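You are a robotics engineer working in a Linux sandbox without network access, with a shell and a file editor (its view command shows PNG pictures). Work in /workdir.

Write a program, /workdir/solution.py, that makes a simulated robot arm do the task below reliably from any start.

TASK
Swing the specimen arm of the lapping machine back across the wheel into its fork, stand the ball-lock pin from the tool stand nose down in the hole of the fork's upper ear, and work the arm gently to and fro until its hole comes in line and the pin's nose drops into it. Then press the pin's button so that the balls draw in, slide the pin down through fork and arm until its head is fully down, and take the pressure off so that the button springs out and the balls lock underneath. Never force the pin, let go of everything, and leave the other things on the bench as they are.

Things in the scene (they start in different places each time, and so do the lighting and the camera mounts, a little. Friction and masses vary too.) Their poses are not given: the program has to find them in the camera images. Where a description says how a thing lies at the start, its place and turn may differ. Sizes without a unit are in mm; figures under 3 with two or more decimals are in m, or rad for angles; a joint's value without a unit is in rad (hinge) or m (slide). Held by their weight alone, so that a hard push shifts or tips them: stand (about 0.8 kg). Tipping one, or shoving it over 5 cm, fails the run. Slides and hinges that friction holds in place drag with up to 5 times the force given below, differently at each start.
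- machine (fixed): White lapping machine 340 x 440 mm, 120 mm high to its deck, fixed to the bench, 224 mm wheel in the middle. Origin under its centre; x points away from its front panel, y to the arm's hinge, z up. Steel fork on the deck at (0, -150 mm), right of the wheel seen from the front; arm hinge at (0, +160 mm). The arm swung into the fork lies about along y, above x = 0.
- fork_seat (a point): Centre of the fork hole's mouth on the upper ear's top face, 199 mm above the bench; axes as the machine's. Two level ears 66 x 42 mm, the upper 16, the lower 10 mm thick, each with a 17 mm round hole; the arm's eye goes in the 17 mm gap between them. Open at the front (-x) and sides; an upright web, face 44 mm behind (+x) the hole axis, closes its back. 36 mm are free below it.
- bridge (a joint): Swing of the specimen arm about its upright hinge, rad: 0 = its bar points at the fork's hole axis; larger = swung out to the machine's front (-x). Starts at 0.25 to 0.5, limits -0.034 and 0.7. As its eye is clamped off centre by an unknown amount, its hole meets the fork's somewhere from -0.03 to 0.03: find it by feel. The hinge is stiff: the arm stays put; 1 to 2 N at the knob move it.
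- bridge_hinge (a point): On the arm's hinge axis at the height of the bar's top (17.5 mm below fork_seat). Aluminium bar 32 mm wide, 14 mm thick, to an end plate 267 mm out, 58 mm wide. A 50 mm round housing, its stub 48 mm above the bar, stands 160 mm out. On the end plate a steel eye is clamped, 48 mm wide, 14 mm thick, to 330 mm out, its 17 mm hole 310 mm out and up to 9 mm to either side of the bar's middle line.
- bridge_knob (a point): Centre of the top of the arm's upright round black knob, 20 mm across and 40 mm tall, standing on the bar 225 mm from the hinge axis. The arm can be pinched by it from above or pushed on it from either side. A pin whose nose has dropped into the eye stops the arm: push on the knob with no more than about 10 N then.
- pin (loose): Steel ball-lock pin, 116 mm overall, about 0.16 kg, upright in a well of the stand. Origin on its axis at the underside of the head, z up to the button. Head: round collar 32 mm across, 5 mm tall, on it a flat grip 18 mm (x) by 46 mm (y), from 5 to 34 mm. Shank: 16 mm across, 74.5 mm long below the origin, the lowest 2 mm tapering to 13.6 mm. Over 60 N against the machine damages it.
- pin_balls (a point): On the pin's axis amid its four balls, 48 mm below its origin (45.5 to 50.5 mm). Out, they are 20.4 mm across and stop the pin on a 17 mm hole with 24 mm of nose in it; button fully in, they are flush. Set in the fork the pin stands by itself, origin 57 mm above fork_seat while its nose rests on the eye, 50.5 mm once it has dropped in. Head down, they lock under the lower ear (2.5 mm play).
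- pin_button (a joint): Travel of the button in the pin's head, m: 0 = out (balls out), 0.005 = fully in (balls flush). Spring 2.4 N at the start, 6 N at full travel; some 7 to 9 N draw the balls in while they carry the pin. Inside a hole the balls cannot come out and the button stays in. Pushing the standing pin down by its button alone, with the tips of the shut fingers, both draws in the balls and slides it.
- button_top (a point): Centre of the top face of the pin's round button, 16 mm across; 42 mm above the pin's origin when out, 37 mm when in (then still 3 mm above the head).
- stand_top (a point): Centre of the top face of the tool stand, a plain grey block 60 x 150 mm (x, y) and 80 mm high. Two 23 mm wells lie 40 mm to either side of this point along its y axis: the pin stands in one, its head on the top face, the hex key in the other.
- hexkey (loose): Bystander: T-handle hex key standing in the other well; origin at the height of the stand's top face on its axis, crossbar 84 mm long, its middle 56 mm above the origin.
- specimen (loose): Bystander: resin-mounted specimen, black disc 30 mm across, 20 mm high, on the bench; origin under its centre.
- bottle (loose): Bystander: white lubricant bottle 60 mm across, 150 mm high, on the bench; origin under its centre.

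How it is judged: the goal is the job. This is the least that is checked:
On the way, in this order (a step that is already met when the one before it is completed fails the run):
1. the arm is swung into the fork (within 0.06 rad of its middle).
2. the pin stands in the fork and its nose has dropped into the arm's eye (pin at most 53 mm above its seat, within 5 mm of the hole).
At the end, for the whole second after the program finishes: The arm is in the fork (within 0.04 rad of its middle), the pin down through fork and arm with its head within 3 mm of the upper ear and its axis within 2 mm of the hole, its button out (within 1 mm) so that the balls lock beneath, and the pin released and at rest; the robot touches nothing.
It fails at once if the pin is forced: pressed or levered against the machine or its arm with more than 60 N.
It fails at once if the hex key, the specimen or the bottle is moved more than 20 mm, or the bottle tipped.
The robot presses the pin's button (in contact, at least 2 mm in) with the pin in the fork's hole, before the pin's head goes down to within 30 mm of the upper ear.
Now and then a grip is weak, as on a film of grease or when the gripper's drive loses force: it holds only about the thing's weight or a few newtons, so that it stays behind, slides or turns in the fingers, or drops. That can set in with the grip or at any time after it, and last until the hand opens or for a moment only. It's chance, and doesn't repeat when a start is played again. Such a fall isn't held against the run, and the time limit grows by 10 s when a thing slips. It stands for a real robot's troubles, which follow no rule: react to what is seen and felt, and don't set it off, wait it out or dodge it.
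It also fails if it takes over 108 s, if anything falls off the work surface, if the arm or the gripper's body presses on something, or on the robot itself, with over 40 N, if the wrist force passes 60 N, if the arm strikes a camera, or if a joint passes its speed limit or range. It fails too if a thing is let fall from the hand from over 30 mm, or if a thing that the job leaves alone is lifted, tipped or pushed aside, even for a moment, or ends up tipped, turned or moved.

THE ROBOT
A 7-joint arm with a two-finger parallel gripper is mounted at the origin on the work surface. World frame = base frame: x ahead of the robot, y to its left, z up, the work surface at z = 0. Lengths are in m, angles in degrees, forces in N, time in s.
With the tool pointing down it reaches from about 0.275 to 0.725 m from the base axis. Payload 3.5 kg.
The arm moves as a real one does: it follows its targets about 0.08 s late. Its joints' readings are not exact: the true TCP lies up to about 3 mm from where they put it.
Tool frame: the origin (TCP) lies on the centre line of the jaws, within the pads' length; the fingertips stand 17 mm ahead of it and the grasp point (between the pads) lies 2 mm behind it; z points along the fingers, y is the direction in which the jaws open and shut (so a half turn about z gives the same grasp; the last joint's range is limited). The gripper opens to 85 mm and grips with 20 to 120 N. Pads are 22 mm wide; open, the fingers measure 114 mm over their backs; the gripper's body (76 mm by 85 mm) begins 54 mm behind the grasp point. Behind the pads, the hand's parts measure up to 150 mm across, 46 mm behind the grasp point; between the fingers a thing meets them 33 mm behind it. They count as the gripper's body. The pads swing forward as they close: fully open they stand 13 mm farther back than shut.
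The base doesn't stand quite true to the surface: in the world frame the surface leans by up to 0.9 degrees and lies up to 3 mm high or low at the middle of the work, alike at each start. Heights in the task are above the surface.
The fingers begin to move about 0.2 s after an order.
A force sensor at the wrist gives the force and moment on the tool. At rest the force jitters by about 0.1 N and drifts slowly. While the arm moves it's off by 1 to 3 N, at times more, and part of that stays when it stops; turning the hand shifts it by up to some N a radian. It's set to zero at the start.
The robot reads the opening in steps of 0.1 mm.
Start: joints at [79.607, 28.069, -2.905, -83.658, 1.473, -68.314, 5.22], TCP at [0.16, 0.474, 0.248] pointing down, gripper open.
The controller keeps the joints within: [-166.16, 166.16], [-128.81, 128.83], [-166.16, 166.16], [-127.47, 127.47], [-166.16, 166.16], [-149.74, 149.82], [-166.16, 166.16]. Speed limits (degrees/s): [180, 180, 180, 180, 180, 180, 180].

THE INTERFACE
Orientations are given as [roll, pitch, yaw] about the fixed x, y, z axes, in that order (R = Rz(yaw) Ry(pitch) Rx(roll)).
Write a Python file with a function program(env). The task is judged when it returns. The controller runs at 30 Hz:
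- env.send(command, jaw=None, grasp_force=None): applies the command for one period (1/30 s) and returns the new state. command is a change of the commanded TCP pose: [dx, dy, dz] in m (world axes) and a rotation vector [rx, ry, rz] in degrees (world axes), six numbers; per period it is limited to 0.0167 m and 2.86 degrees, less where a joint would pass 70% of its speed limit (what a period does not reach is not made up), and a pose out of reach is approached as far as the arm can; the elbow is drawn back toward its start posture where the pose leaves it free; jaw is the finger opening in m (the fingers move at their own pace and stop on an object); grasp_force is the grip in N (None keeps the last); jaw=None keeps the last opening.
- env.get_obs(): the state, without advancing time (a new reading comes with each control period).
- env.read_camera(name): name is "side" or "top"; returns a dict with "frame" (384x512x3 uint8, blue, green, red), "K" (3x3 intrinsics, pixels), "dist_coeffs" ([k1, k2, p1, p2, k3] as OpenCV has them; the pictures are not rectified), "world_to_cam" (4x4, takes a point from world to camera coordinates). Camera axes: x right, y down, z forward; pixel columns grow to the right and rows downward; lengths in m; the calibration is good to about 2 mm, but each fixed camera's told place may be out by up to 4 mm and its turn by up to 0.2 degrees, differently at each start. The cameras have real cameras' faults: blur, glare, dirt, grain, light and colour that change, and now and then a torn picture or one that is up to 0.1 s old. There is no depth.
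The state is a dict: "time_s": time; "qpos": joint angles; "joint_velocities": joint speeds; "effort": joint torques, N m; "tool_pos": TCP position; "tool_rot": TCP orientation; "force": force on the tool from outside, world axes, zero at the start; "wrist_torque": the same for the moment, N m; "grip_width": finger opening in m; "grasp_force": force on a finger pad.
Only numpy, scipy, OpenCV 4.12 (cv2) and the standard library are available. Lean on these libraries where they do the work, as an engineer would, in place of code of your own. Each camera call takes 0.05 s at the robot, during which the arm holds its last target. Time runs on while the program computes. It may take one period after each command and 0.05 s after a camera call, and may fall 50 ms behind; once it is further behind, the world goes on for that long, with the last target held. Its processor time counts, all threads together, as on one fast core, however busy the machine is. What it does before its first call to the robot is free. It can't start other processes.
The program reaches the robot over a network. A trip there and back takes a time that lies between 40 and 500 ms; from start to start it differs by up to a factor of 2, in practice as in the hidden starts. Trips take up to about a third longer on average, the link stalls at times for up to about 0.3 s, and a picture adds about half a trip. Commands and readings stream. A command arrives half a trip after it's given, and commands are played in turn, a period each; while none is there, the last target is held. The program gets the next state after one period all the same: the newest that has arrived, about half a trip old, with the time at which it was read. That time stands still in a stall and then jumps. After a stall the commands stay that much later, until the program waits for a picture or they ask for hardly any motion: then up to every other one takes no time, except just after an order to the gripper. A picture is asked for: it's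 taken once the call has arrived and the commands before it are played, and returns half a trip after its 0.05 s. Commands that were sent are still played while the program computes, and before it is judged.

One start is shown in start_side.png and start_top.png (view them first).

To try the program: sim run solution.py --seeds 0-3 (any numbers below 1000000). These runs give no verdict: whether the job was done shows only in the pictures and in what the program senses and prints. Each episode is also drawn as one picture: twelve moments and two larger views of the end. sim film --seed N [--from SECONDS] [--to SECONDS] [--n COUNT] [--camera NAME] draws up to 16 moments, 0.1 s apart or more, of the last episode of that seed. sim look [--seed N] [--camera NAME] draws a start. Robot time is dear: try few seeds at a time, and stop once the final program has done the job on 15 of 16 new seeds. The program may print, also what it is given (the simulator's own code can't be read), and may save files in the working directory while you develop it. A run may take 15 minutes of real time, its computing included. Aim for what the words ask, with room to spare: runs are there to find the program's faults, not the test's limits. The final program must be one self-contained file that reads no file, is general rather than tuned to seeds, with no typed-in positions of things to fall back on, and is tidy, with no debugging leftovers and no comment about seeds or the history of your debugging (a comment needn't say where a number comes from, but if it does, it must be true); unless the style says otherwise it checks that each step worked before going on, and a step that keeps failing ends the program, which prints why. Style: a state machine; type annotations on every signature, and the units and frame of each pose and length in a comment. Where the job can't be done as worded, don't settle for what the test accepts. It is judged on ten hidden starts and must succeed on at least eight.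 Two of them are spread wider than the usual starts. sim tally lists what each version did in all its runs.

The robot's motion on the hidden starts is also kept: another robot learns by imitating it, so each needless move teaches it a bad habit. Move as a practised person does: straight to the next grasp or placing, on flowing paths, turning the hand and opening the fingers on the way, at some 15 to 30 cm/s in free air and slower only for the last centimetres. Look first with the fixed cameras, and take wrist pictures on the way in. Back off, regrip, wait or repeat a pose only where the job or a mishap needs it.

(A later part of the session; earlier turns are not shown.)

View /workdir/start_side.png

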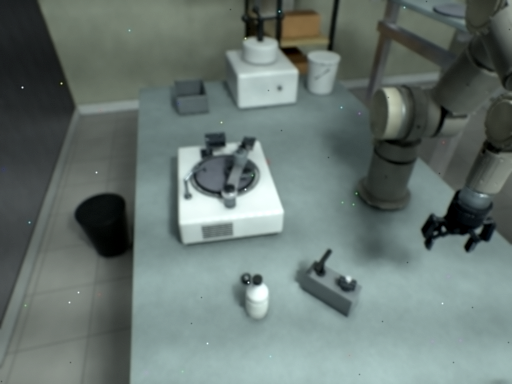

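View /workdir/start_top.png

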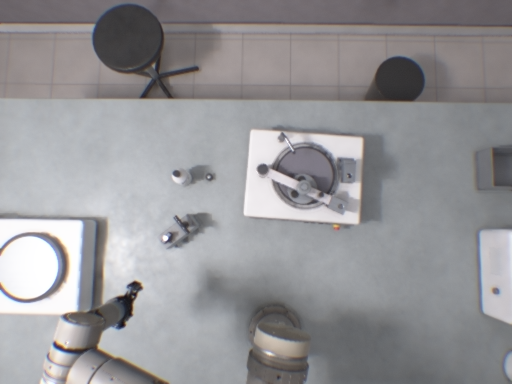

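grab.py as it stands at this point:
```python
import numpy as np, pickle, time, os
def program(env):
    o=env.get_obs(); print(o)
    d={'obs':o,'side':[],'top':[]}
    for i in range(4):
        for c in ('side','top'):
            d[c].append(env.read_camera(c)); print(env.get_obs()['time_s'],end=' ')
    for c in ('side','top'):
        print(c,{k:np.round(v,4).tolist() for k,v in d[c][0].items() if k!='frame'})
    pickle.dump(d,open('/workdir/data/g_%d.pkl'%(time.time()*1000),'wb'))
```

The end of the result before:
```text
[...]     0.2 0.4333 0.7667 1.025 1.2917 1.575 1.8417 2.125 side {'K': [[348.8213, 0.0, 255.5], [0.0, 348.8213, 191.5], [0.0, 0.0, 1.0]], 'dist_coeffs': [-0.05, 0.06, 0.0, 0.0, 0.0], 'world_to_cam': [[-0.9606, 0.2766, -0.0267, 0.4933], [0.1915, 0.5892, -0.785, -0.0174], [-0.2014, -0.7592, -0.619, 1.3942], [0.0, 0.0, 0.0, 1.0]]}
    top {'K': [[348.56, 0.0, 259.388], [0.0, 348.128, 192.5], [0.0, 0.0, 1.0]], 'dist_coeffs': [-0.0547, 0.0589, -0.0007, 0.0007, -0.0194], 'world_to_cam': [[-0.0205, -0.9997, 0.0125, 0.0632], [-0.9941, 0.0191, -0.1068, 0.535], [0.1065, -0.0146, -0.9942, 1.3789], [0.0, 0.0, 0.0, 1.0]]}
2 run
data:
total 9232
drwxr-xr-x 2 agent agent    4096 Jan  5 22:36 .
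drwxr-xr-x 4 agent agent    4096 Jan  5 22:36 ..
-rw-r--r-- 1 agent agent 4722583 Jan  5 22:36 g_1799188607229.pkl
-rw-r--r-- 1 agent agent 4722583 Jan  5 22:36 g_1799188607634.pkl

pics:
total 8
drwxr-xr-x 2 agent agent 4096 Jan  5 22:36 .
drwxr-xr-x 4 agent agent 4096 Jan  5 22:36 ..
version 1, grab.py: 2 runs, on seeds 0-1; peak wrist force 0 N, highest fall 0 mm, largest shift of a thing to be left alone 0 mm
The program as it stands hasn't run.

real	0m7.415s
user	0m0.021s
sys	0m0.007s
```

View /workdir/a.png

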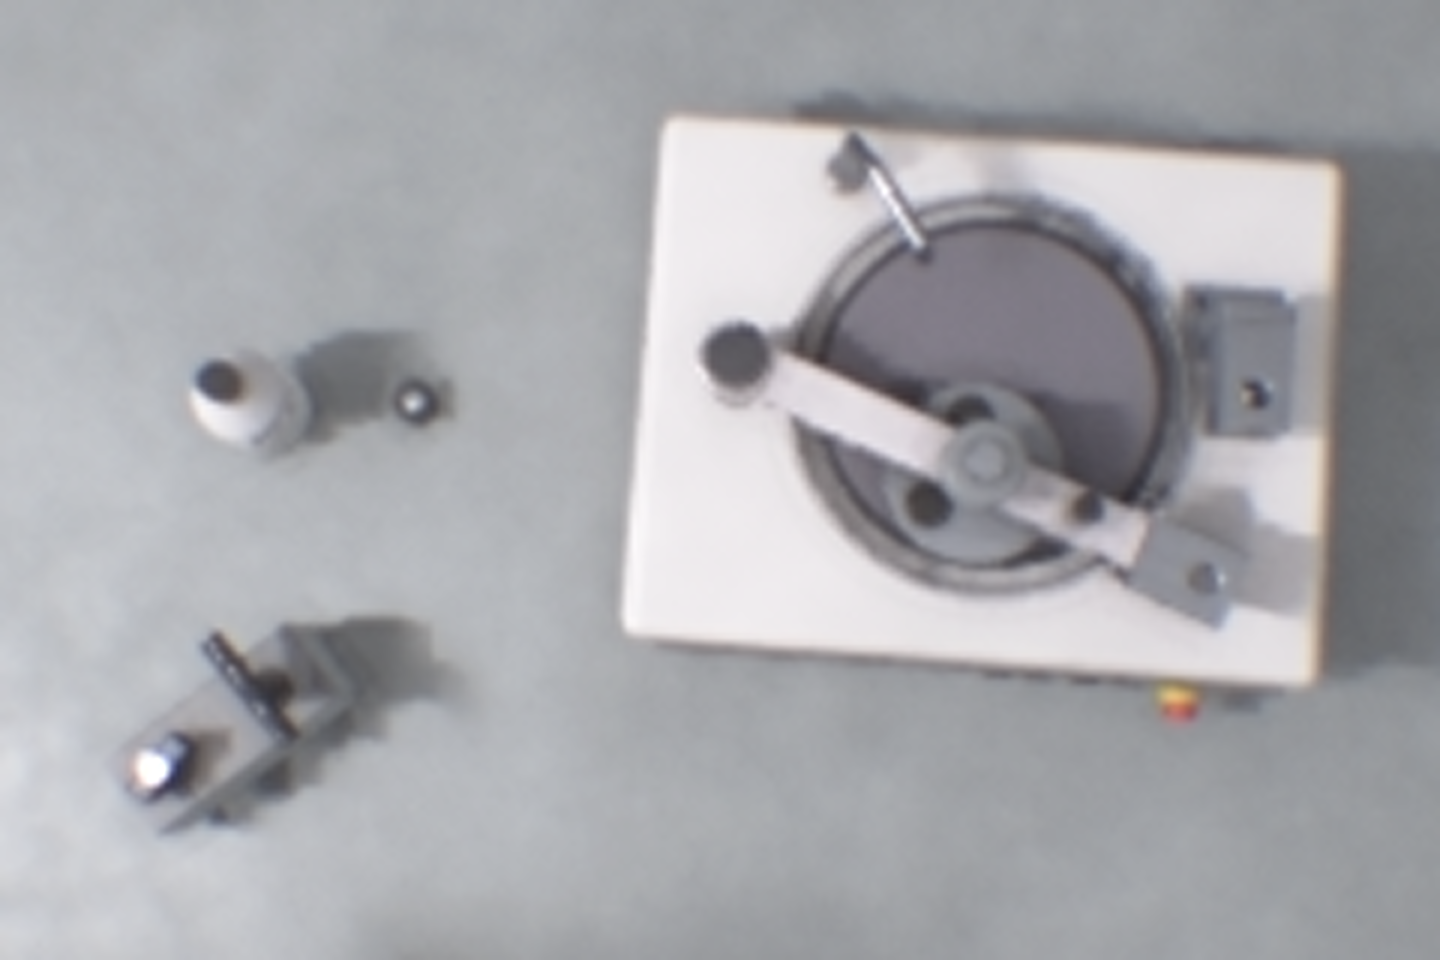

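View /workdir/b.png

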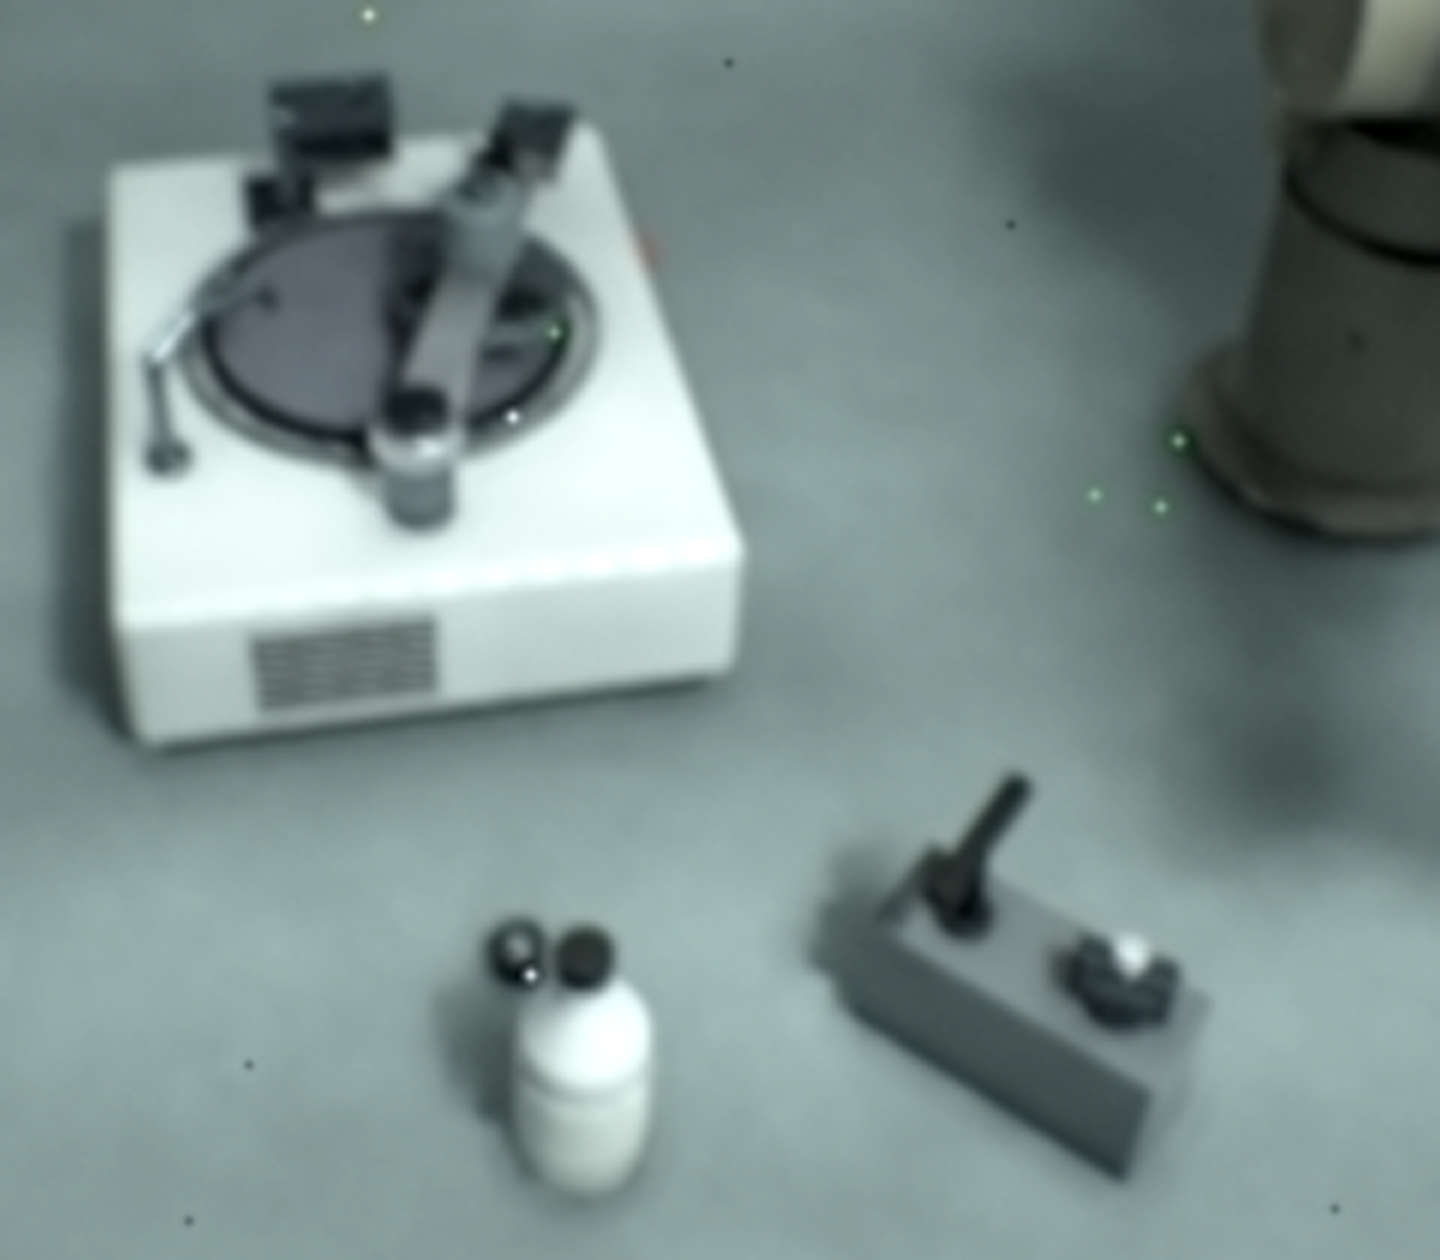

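```bash
cd /workdir; cat > grab.py <<'E'
import numpy as np, pickle, time, os
def program(env):
    o=env.get_obs()
    d={'obs':o,'side':[],'top':[]}
    for i in range(3):
        for c in ('side','top'):
            d[c].append(env.read_camera(c))
    n='/workdir/data/g_%d.pkl'%(time.time()*1e6)
    print(n, env.get_obs()['time_s'])
    pickle.dump(d,open(n,'wb'))
E
i=0; for f in data/g_*; do mv $f data/s$i.pkl; i=$((i+1)); done
sim run grab.py --seeds 2-23 > log; python3 - <<'E'
import re,os
for s,f,t in re.findall(r'seed (\d+):.*?(/workdir\S+) (\S+)',open('log').read(),re.S): os.rename(f,f'data/s{s}.pkl'); print(s,t,end='; ')
import pickle,cv2,numpy as np
for c in('top','side'):
    im=[pickle.load(open(f'data/s{s}.pkl','rb'))[c][0]['frame'] for s in range(24)]
    for k in range(2): cv2.imwrite(f'{c}{k}.png',np.vstack([np.hstack(im[k*12+r*4:k*12+r*4+4]) for r in range(3)]))
E
sim look --seed 3; ls pics
```

View /workdir/top0.png

View /workdir/side0.png

```text
2 1.6667; 3 1.3833; 4 1.5417; 5 1.475; 6 1.625; 7 1.6167; 8 1.4917; 9 1.575; 10 2.275; 11 1.475; 12 1.575; 13 2.3583; 14 2.2917; 15 2.175; 16 1.3833; 17 2.2; 18 2.125; 19 2.15; 20 1.575; 21 1.675; 22 1.8917; 23 1.7917; picture: /workdir/pics/look_1.png
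look_1.png
```

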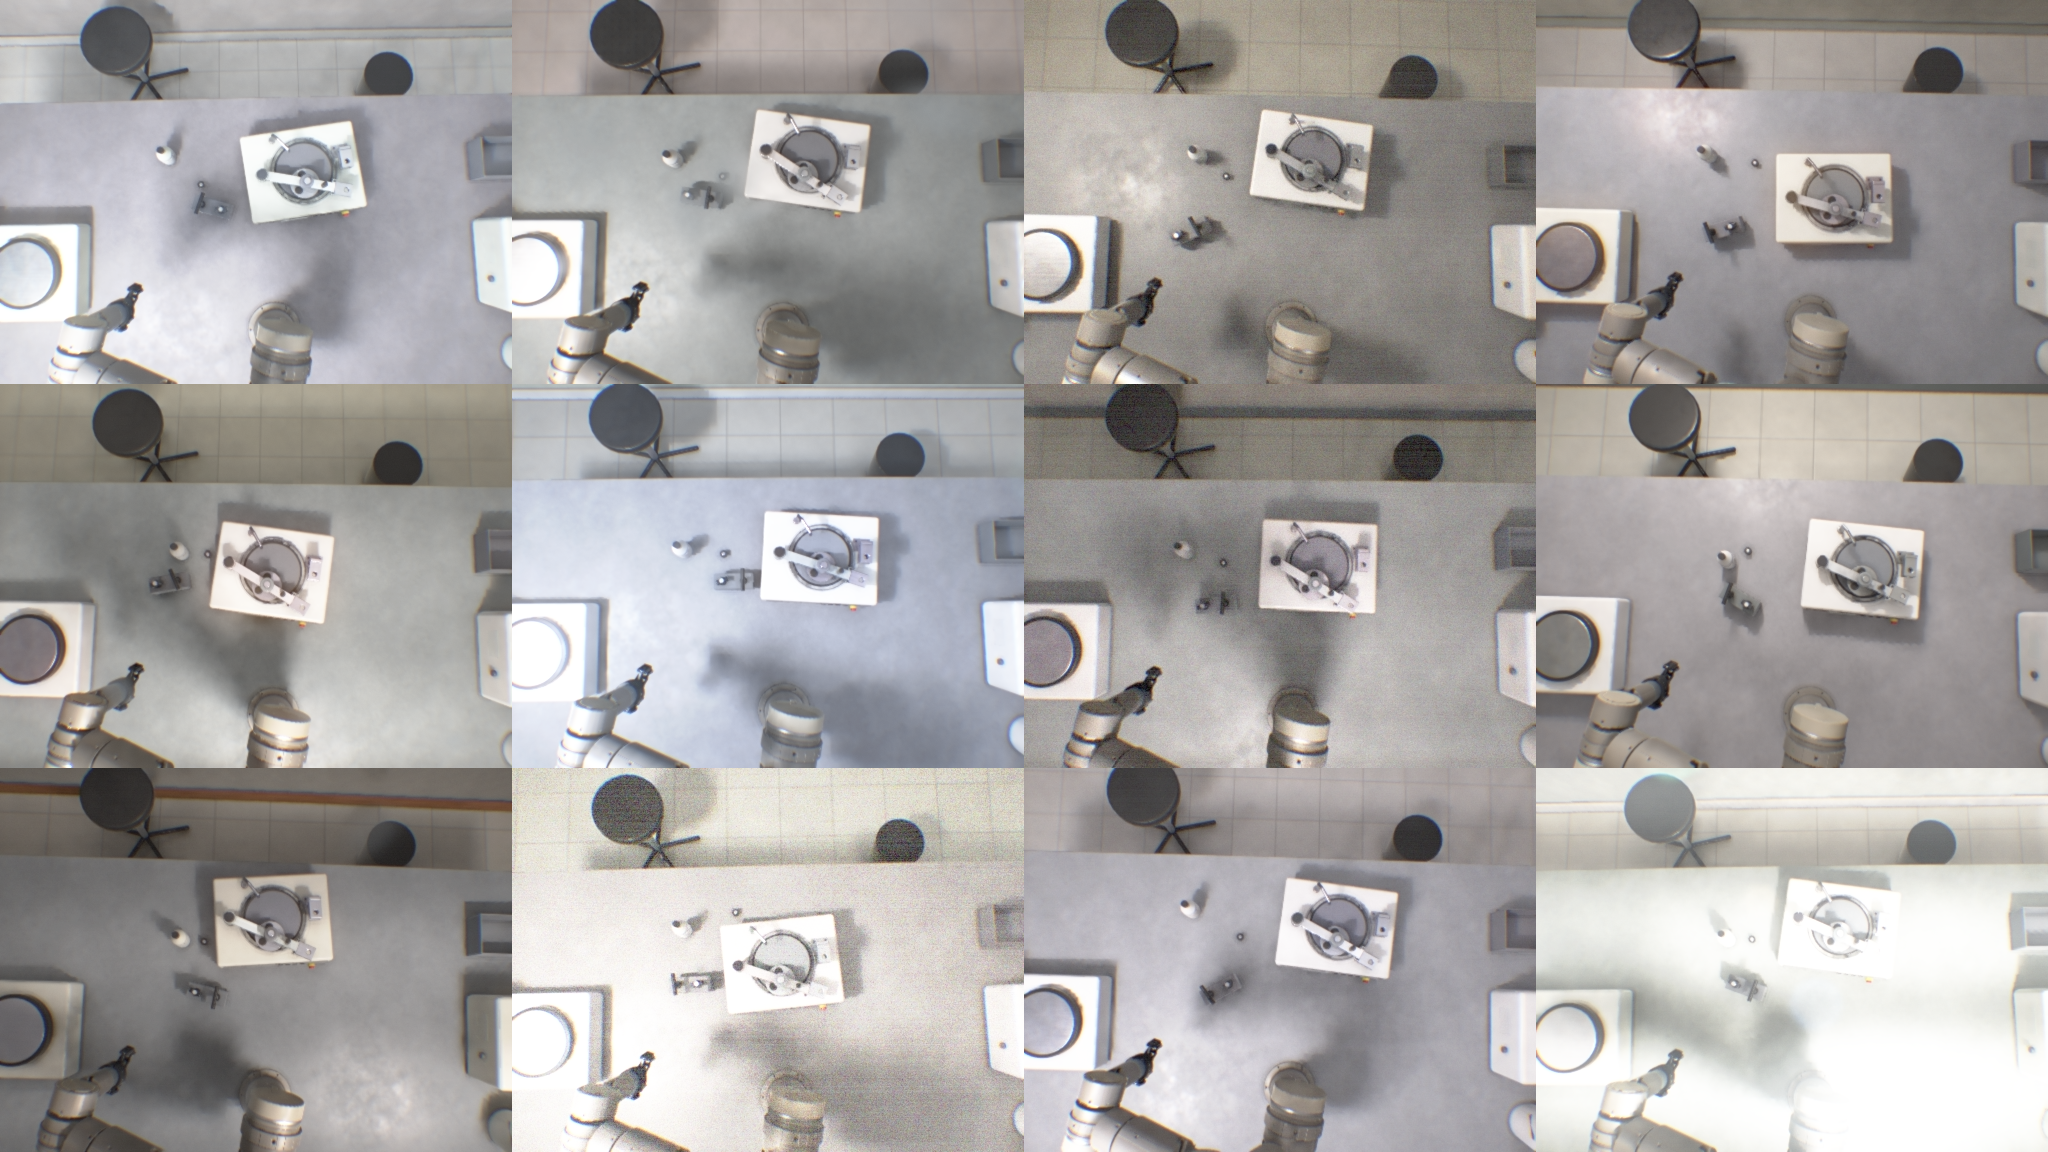

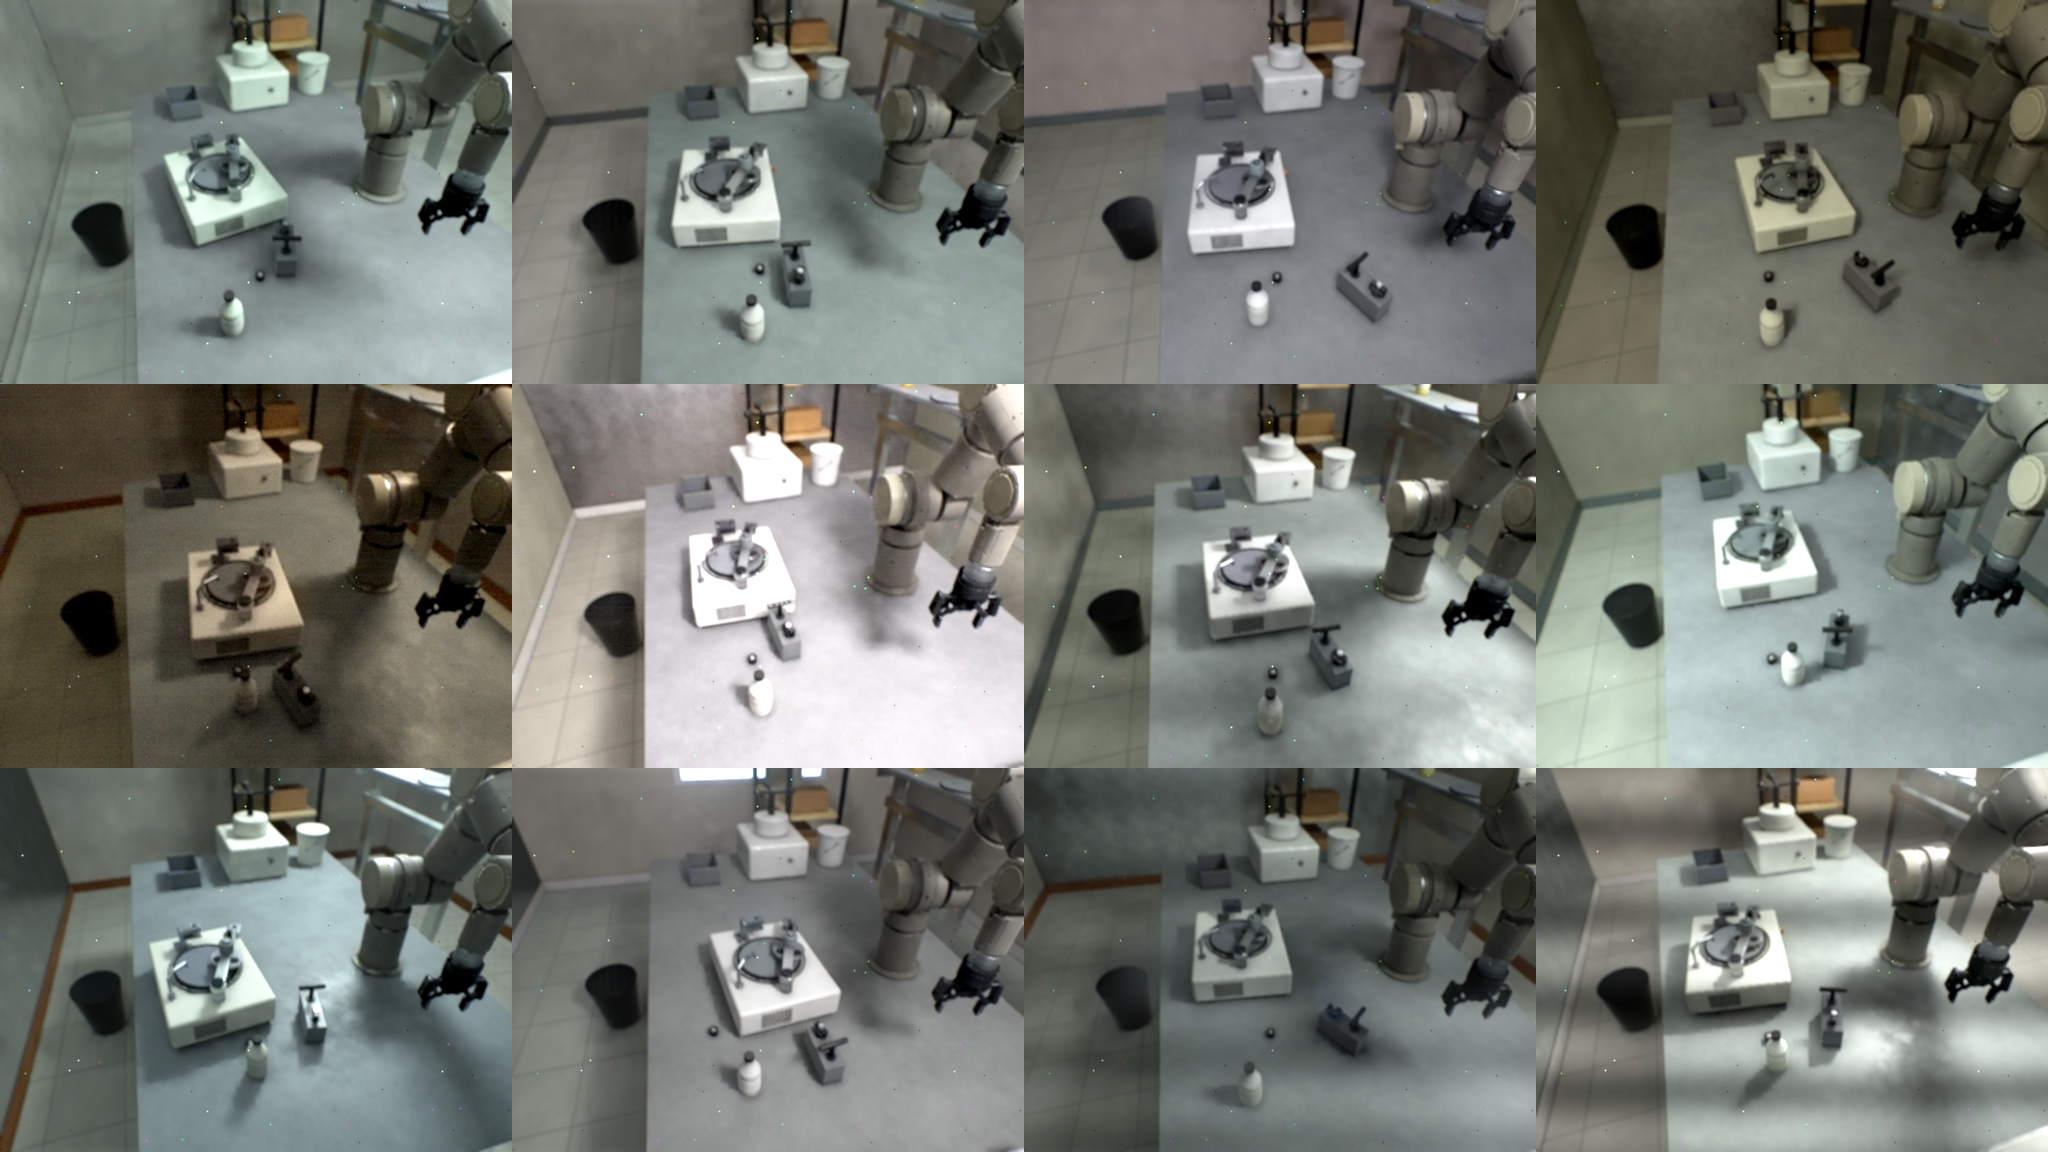

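```bash
cd /workdir; cat > dev.py <<'E'
import pickle,cv2,numpy as np
def load(s):
    return pickle.load(open(f'/workdir/data/s{s}.pkl','rb'))
def avg(d,c): return np.mean([x['frame'] for x in d[c]],0).astype(np.float32)
def proj(cam,P):
    T=np.array(cam['world_to_cam']);P=np.asarray(P,float)
    uv,_=cv2.projectPoints(P.reshape(-1,3),cv2.Rodrigues(T[:3,:3])[0],T[:3,3].copy(),np.array(cam['K']),np.array(cam['dist_coeffs']))
    return uv.reshape(P.shape[:-1]+(2,))
def ortho(d,c,cx,cy,z,hx,hy,res,yaw=0):
    a,b=np.meshgrid(np.arange(hx,-hx,-res),np.arange(hy,-hy,-res),indexing='ij')
    C,S=np.cos(yaw),np.sin(yaw)
    uv=proj(d[c][0],np.stack([cx+C*a-S*b,cy+S*a+C*b,a*0+z],-1)).astype(np.float32)
    return cv2.remap(avg(d,c),uv,None,cv2.INTER_CUBIC)
def norm(a):
    lo,hi=np.percentile(a,[.1,99.9]);return np.clip((a-lo)/(hi-lo)*255,0,255).astype(np.uint8)
def sheet(ims,n,f):
    ims=list(ims)
    while len(ims)%n: ims.append(ims[0]*0)
    cv2.imwrite(f,np.vstack([np.hstack(ims[i:i+n]) for i in range(0,len(ims),n)]))
E
python3 -c "
from dev import *
sheet([norm(ortho(load(s),'top',.43,.24,.11,.15,.17,.001)) for s in range(24)],6,'a.png')
"
```

View /workdir/a.png

View /workdir/pics/look_1.png

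View /workdir/side1.png

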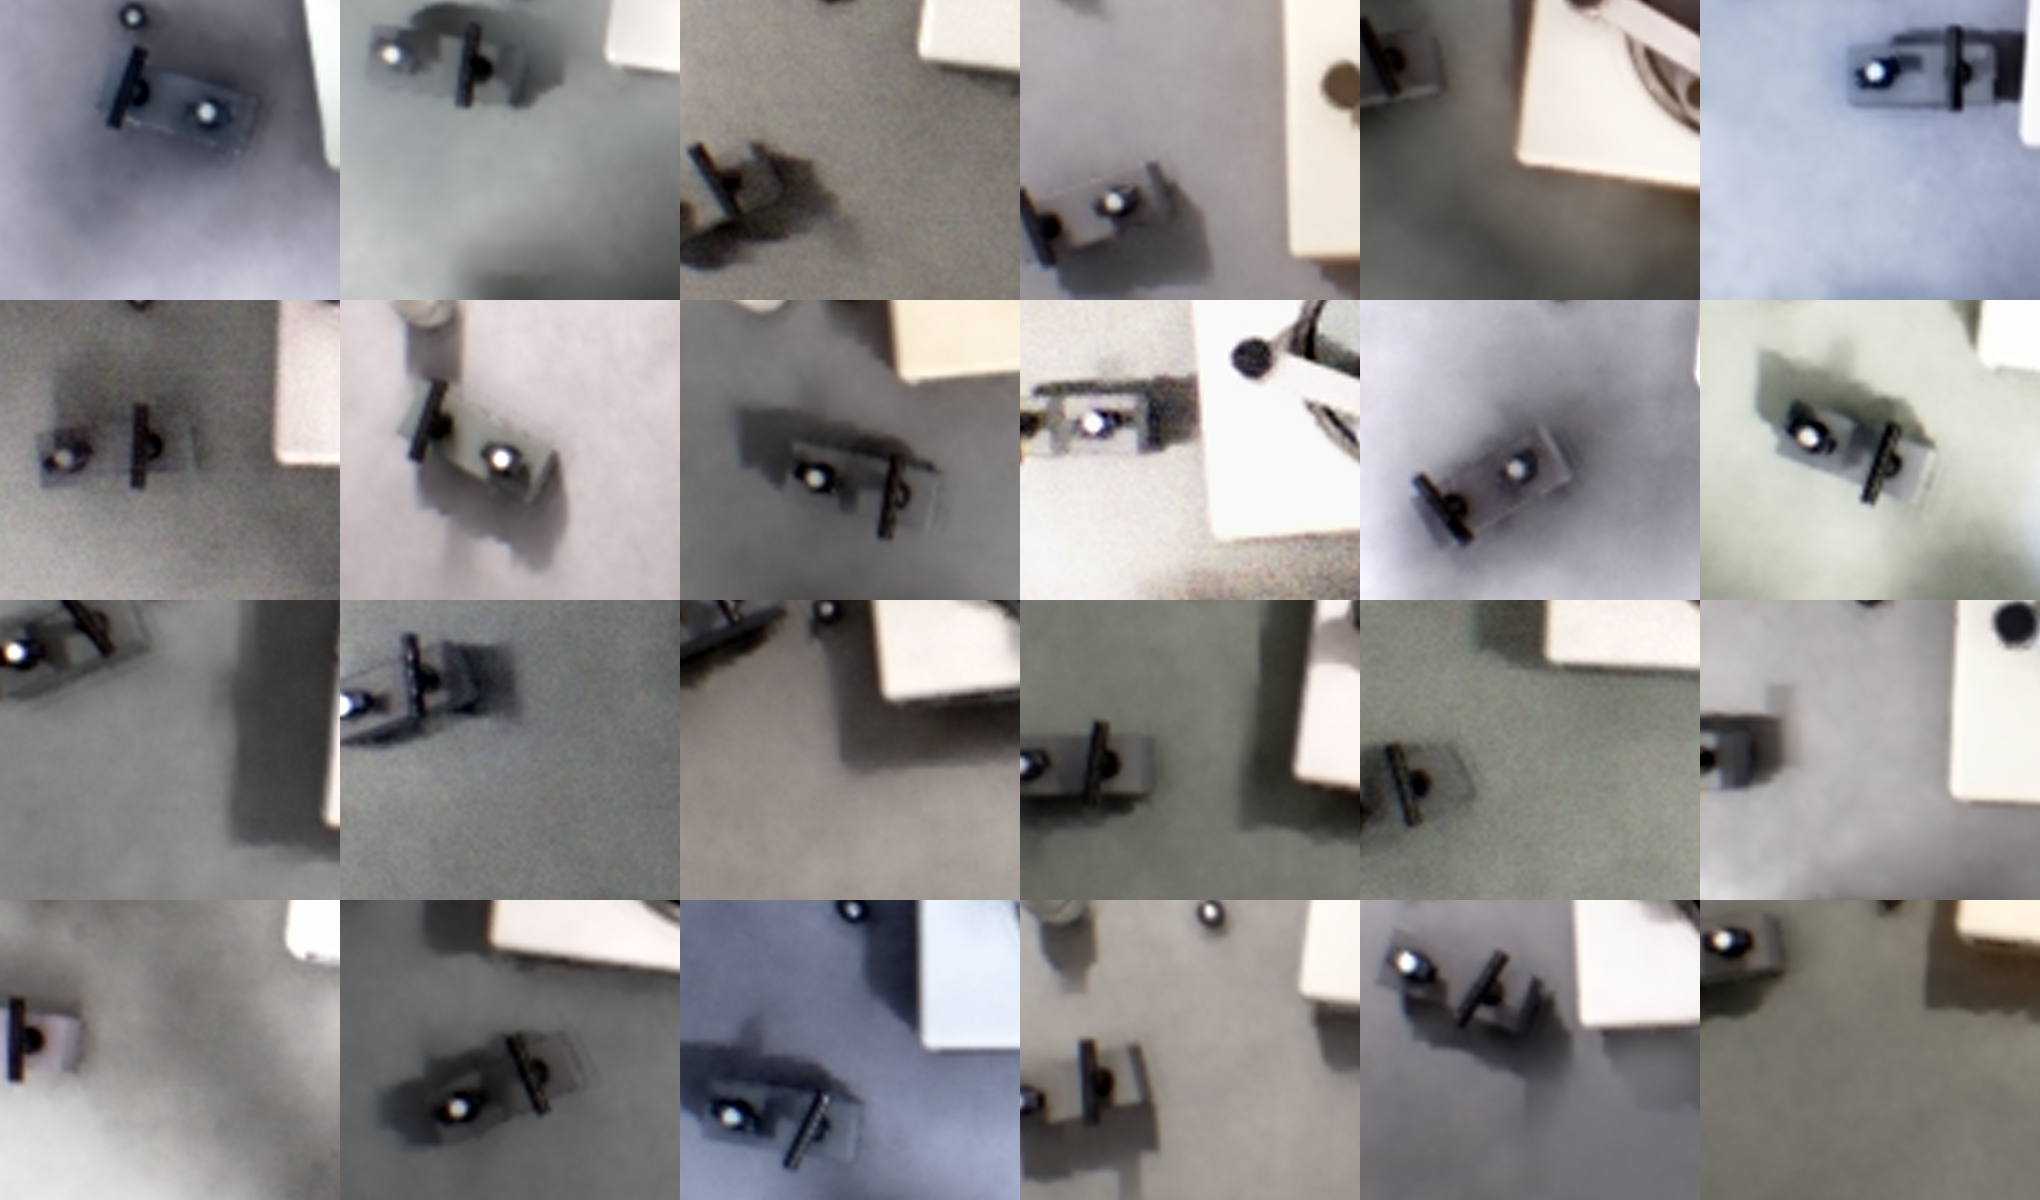

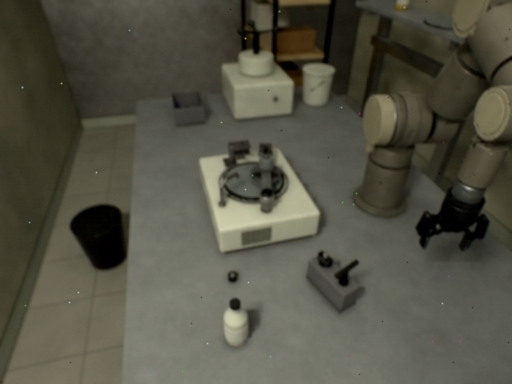

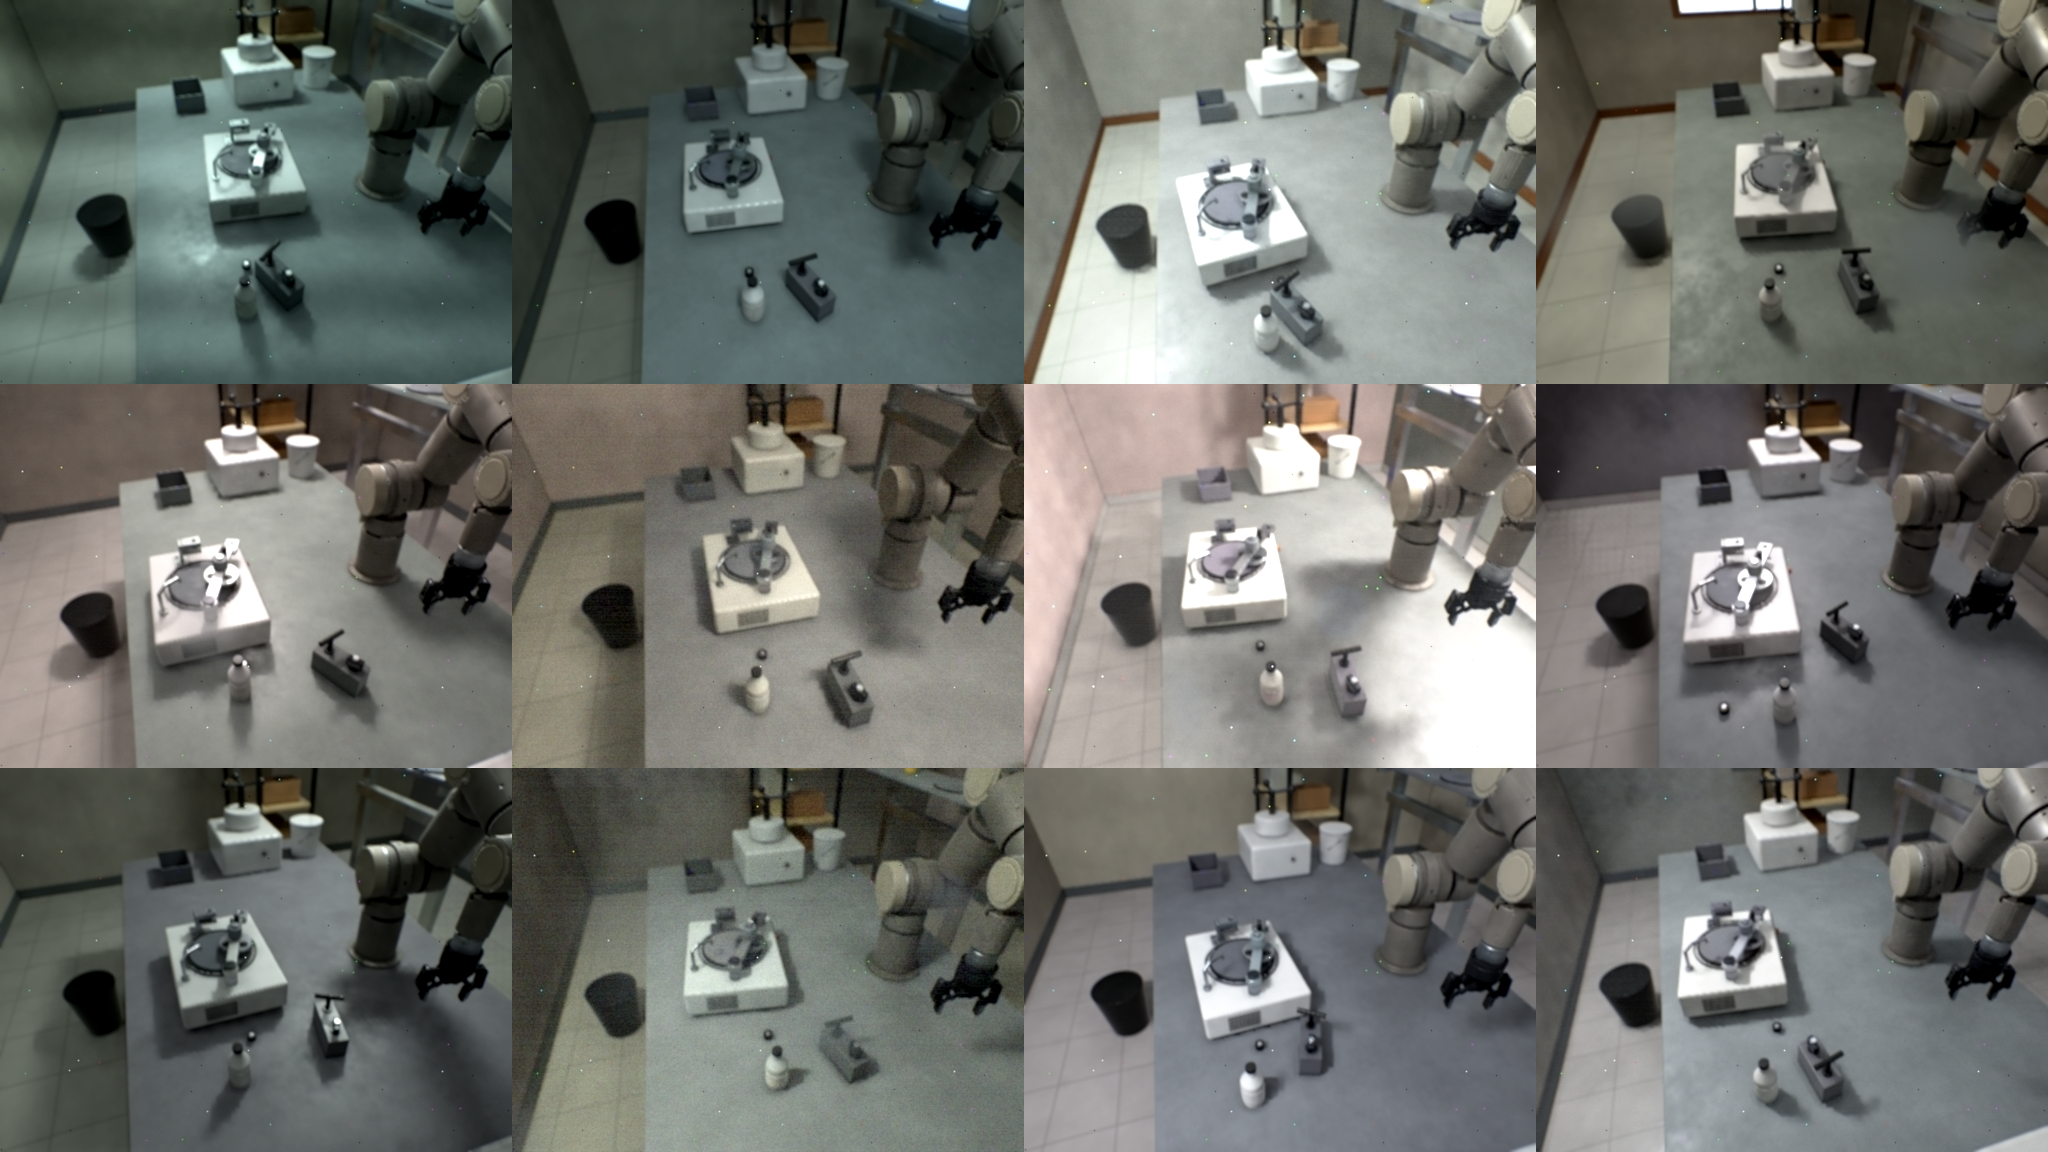

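```bash
cd /workdir; cat > c1.py <<'E'
from dev import *
from scipy.optimize import minimize
from scipy.ndimage import map_coordinates as mc
res=.005; out=[]
for s in range(24):
    d=load(s); o=ortho(d,'top',.45,0,.125,.45,.7,res).mean(2)
    best=[]
    for yaw in np.radians(np.arange(-30,31,3)):
        a,b=np.meshgrid(np.arange(48,-49,-1)*res,np.arange(54,-55,-1)*res,indexing='ij')
        x=np.cos(yaw)*a+np.sin(yaw)*b;y=-np.sin(yaw)*a+np.cos(yaw)*b
        t=((abs(x)<.17)&(abs(y)<.22))*1.-1.3*(np.hypot(x,y)<.12)
        hp=lambda i:(i-cv2.GaussianBlur(i,(0,0),4)).astype(np.float32)
        r=cv2.matchTemplate(hp(o),hp(t),cv2.TM_CCOEFF_NORMED);_,m,_,l=cv2.minMaxLoc(r)
        best.append((m,.9-(l[1]+48)*res,.7-(l[0]+54)*res,yaw))
    m,*p=max(best)
    g=cv2.GaussianBlur(avg(d,'top')[...,1],(0,0),.8)
    u=np.linspace(-.9,.9,40);one=u*0+1
    P=np.vstack([np.c_[one*.17,u*.22],np.c_[-one*.17,u*.22],np.c_[u*.17,one*.22],np.c_[u*.17,-one*.22]]);N=np.repeat([[1,0],[-1,0],[0,1],[0,-1]],40,0)
    def f(p):
        R=np.array([[np.cos(p[2]),-np.sin(p[2])],[np.sin(p[2]),np.cos(p[2])]])
        v=[mc(g,proj(d['top'][0],np.c_[(P+k*N)@R.T+p[:2],np.full(160,.118)]).T[::-1],order=1) for k in(-.003,.003)]
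        return -np.mean(np.sqrt(np.maximum(v[0]-v[1],0)+1))
    p=minimize(f,p,method='Nelder-Mead',options=dict(initial_simplex=np.vstack([p,p+np.diag([.003,.003,.02])]))).x
    print(s,round(m,2),p.round(3)); out.append(p)
np.save('m0.npy',out)
A=[ortho(load(s),'top',p[0],p[1],.125,.2,.25,.0005,p[2]) for s,p in enumerate(out)]
B=[ortho(load(s),'top',p[0],p[1],.199,.2,.25,.0005,p[2]) for s,p in enumerate(out)]
C=[ortho(load(s),'side',p[0],p[1],.125,.2,.25,.0005,p[2]) for s,p in enumerate(out)]
D=[ortho(load(s),'side',p[0],p[1],.199,.2,.25,.0005,p[2]) for s,p in enumerate(out)]
sheet([norm(np.mean(x,0)) for x in (A,B,C,D)],2,'a.png')
E
python3 c1.py
```

View /workdir/a.png

```text
0 0.48 [ 0.606 -0.112  0.135]
1 0.45 [ 0.653 -0.094 -0.146]
2 0.53 [ 0.662 -0.066 -0.124]
3 0.5 [ 0.496 -0.074  0.025]
4 0.45 [ 0.557  0.018 -0.126]
5 0.49 [ 0.59  -0.139 -0.066]
6 0.48 [ 0.577 -0.088 -0.038]
7 0.48 [ 0.568 -0.184 -0.083]
8 0.16 [0.651 0.317 0.121]
9 0.41 [0.526 0.013 0.082]
10 0.49 [ 0.639 -0.16  -0.106]
11 0.36 [ 0.656 -0.106 -0.139]
12 0.41 [ 0.501 -0.147 -0.097]
13 0.47 [ 0.63  -0.17  -0.072]
14 0.31 [0.67  0.007 0.109]
15 0.37 [ 0.54  -0.102 -0.136]
16 0.22 [ 0.676 -0.001 -0.046]
17 0.44 [ 0.542 -0.064 -0.038]
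18 0.26 [ 0.67  -0.113 -0.123]
19 0.27 [ 0.673  0.023 -0.129]
20 0.53 [ 0.603 -0.048  0.007]
21 0.41 [ 0.623 -0.105 -0.126]
22 0.46 [ 0.63  -0.021  0.045]
23 0.16 [ 0.688 -0.082 -0.119]
```

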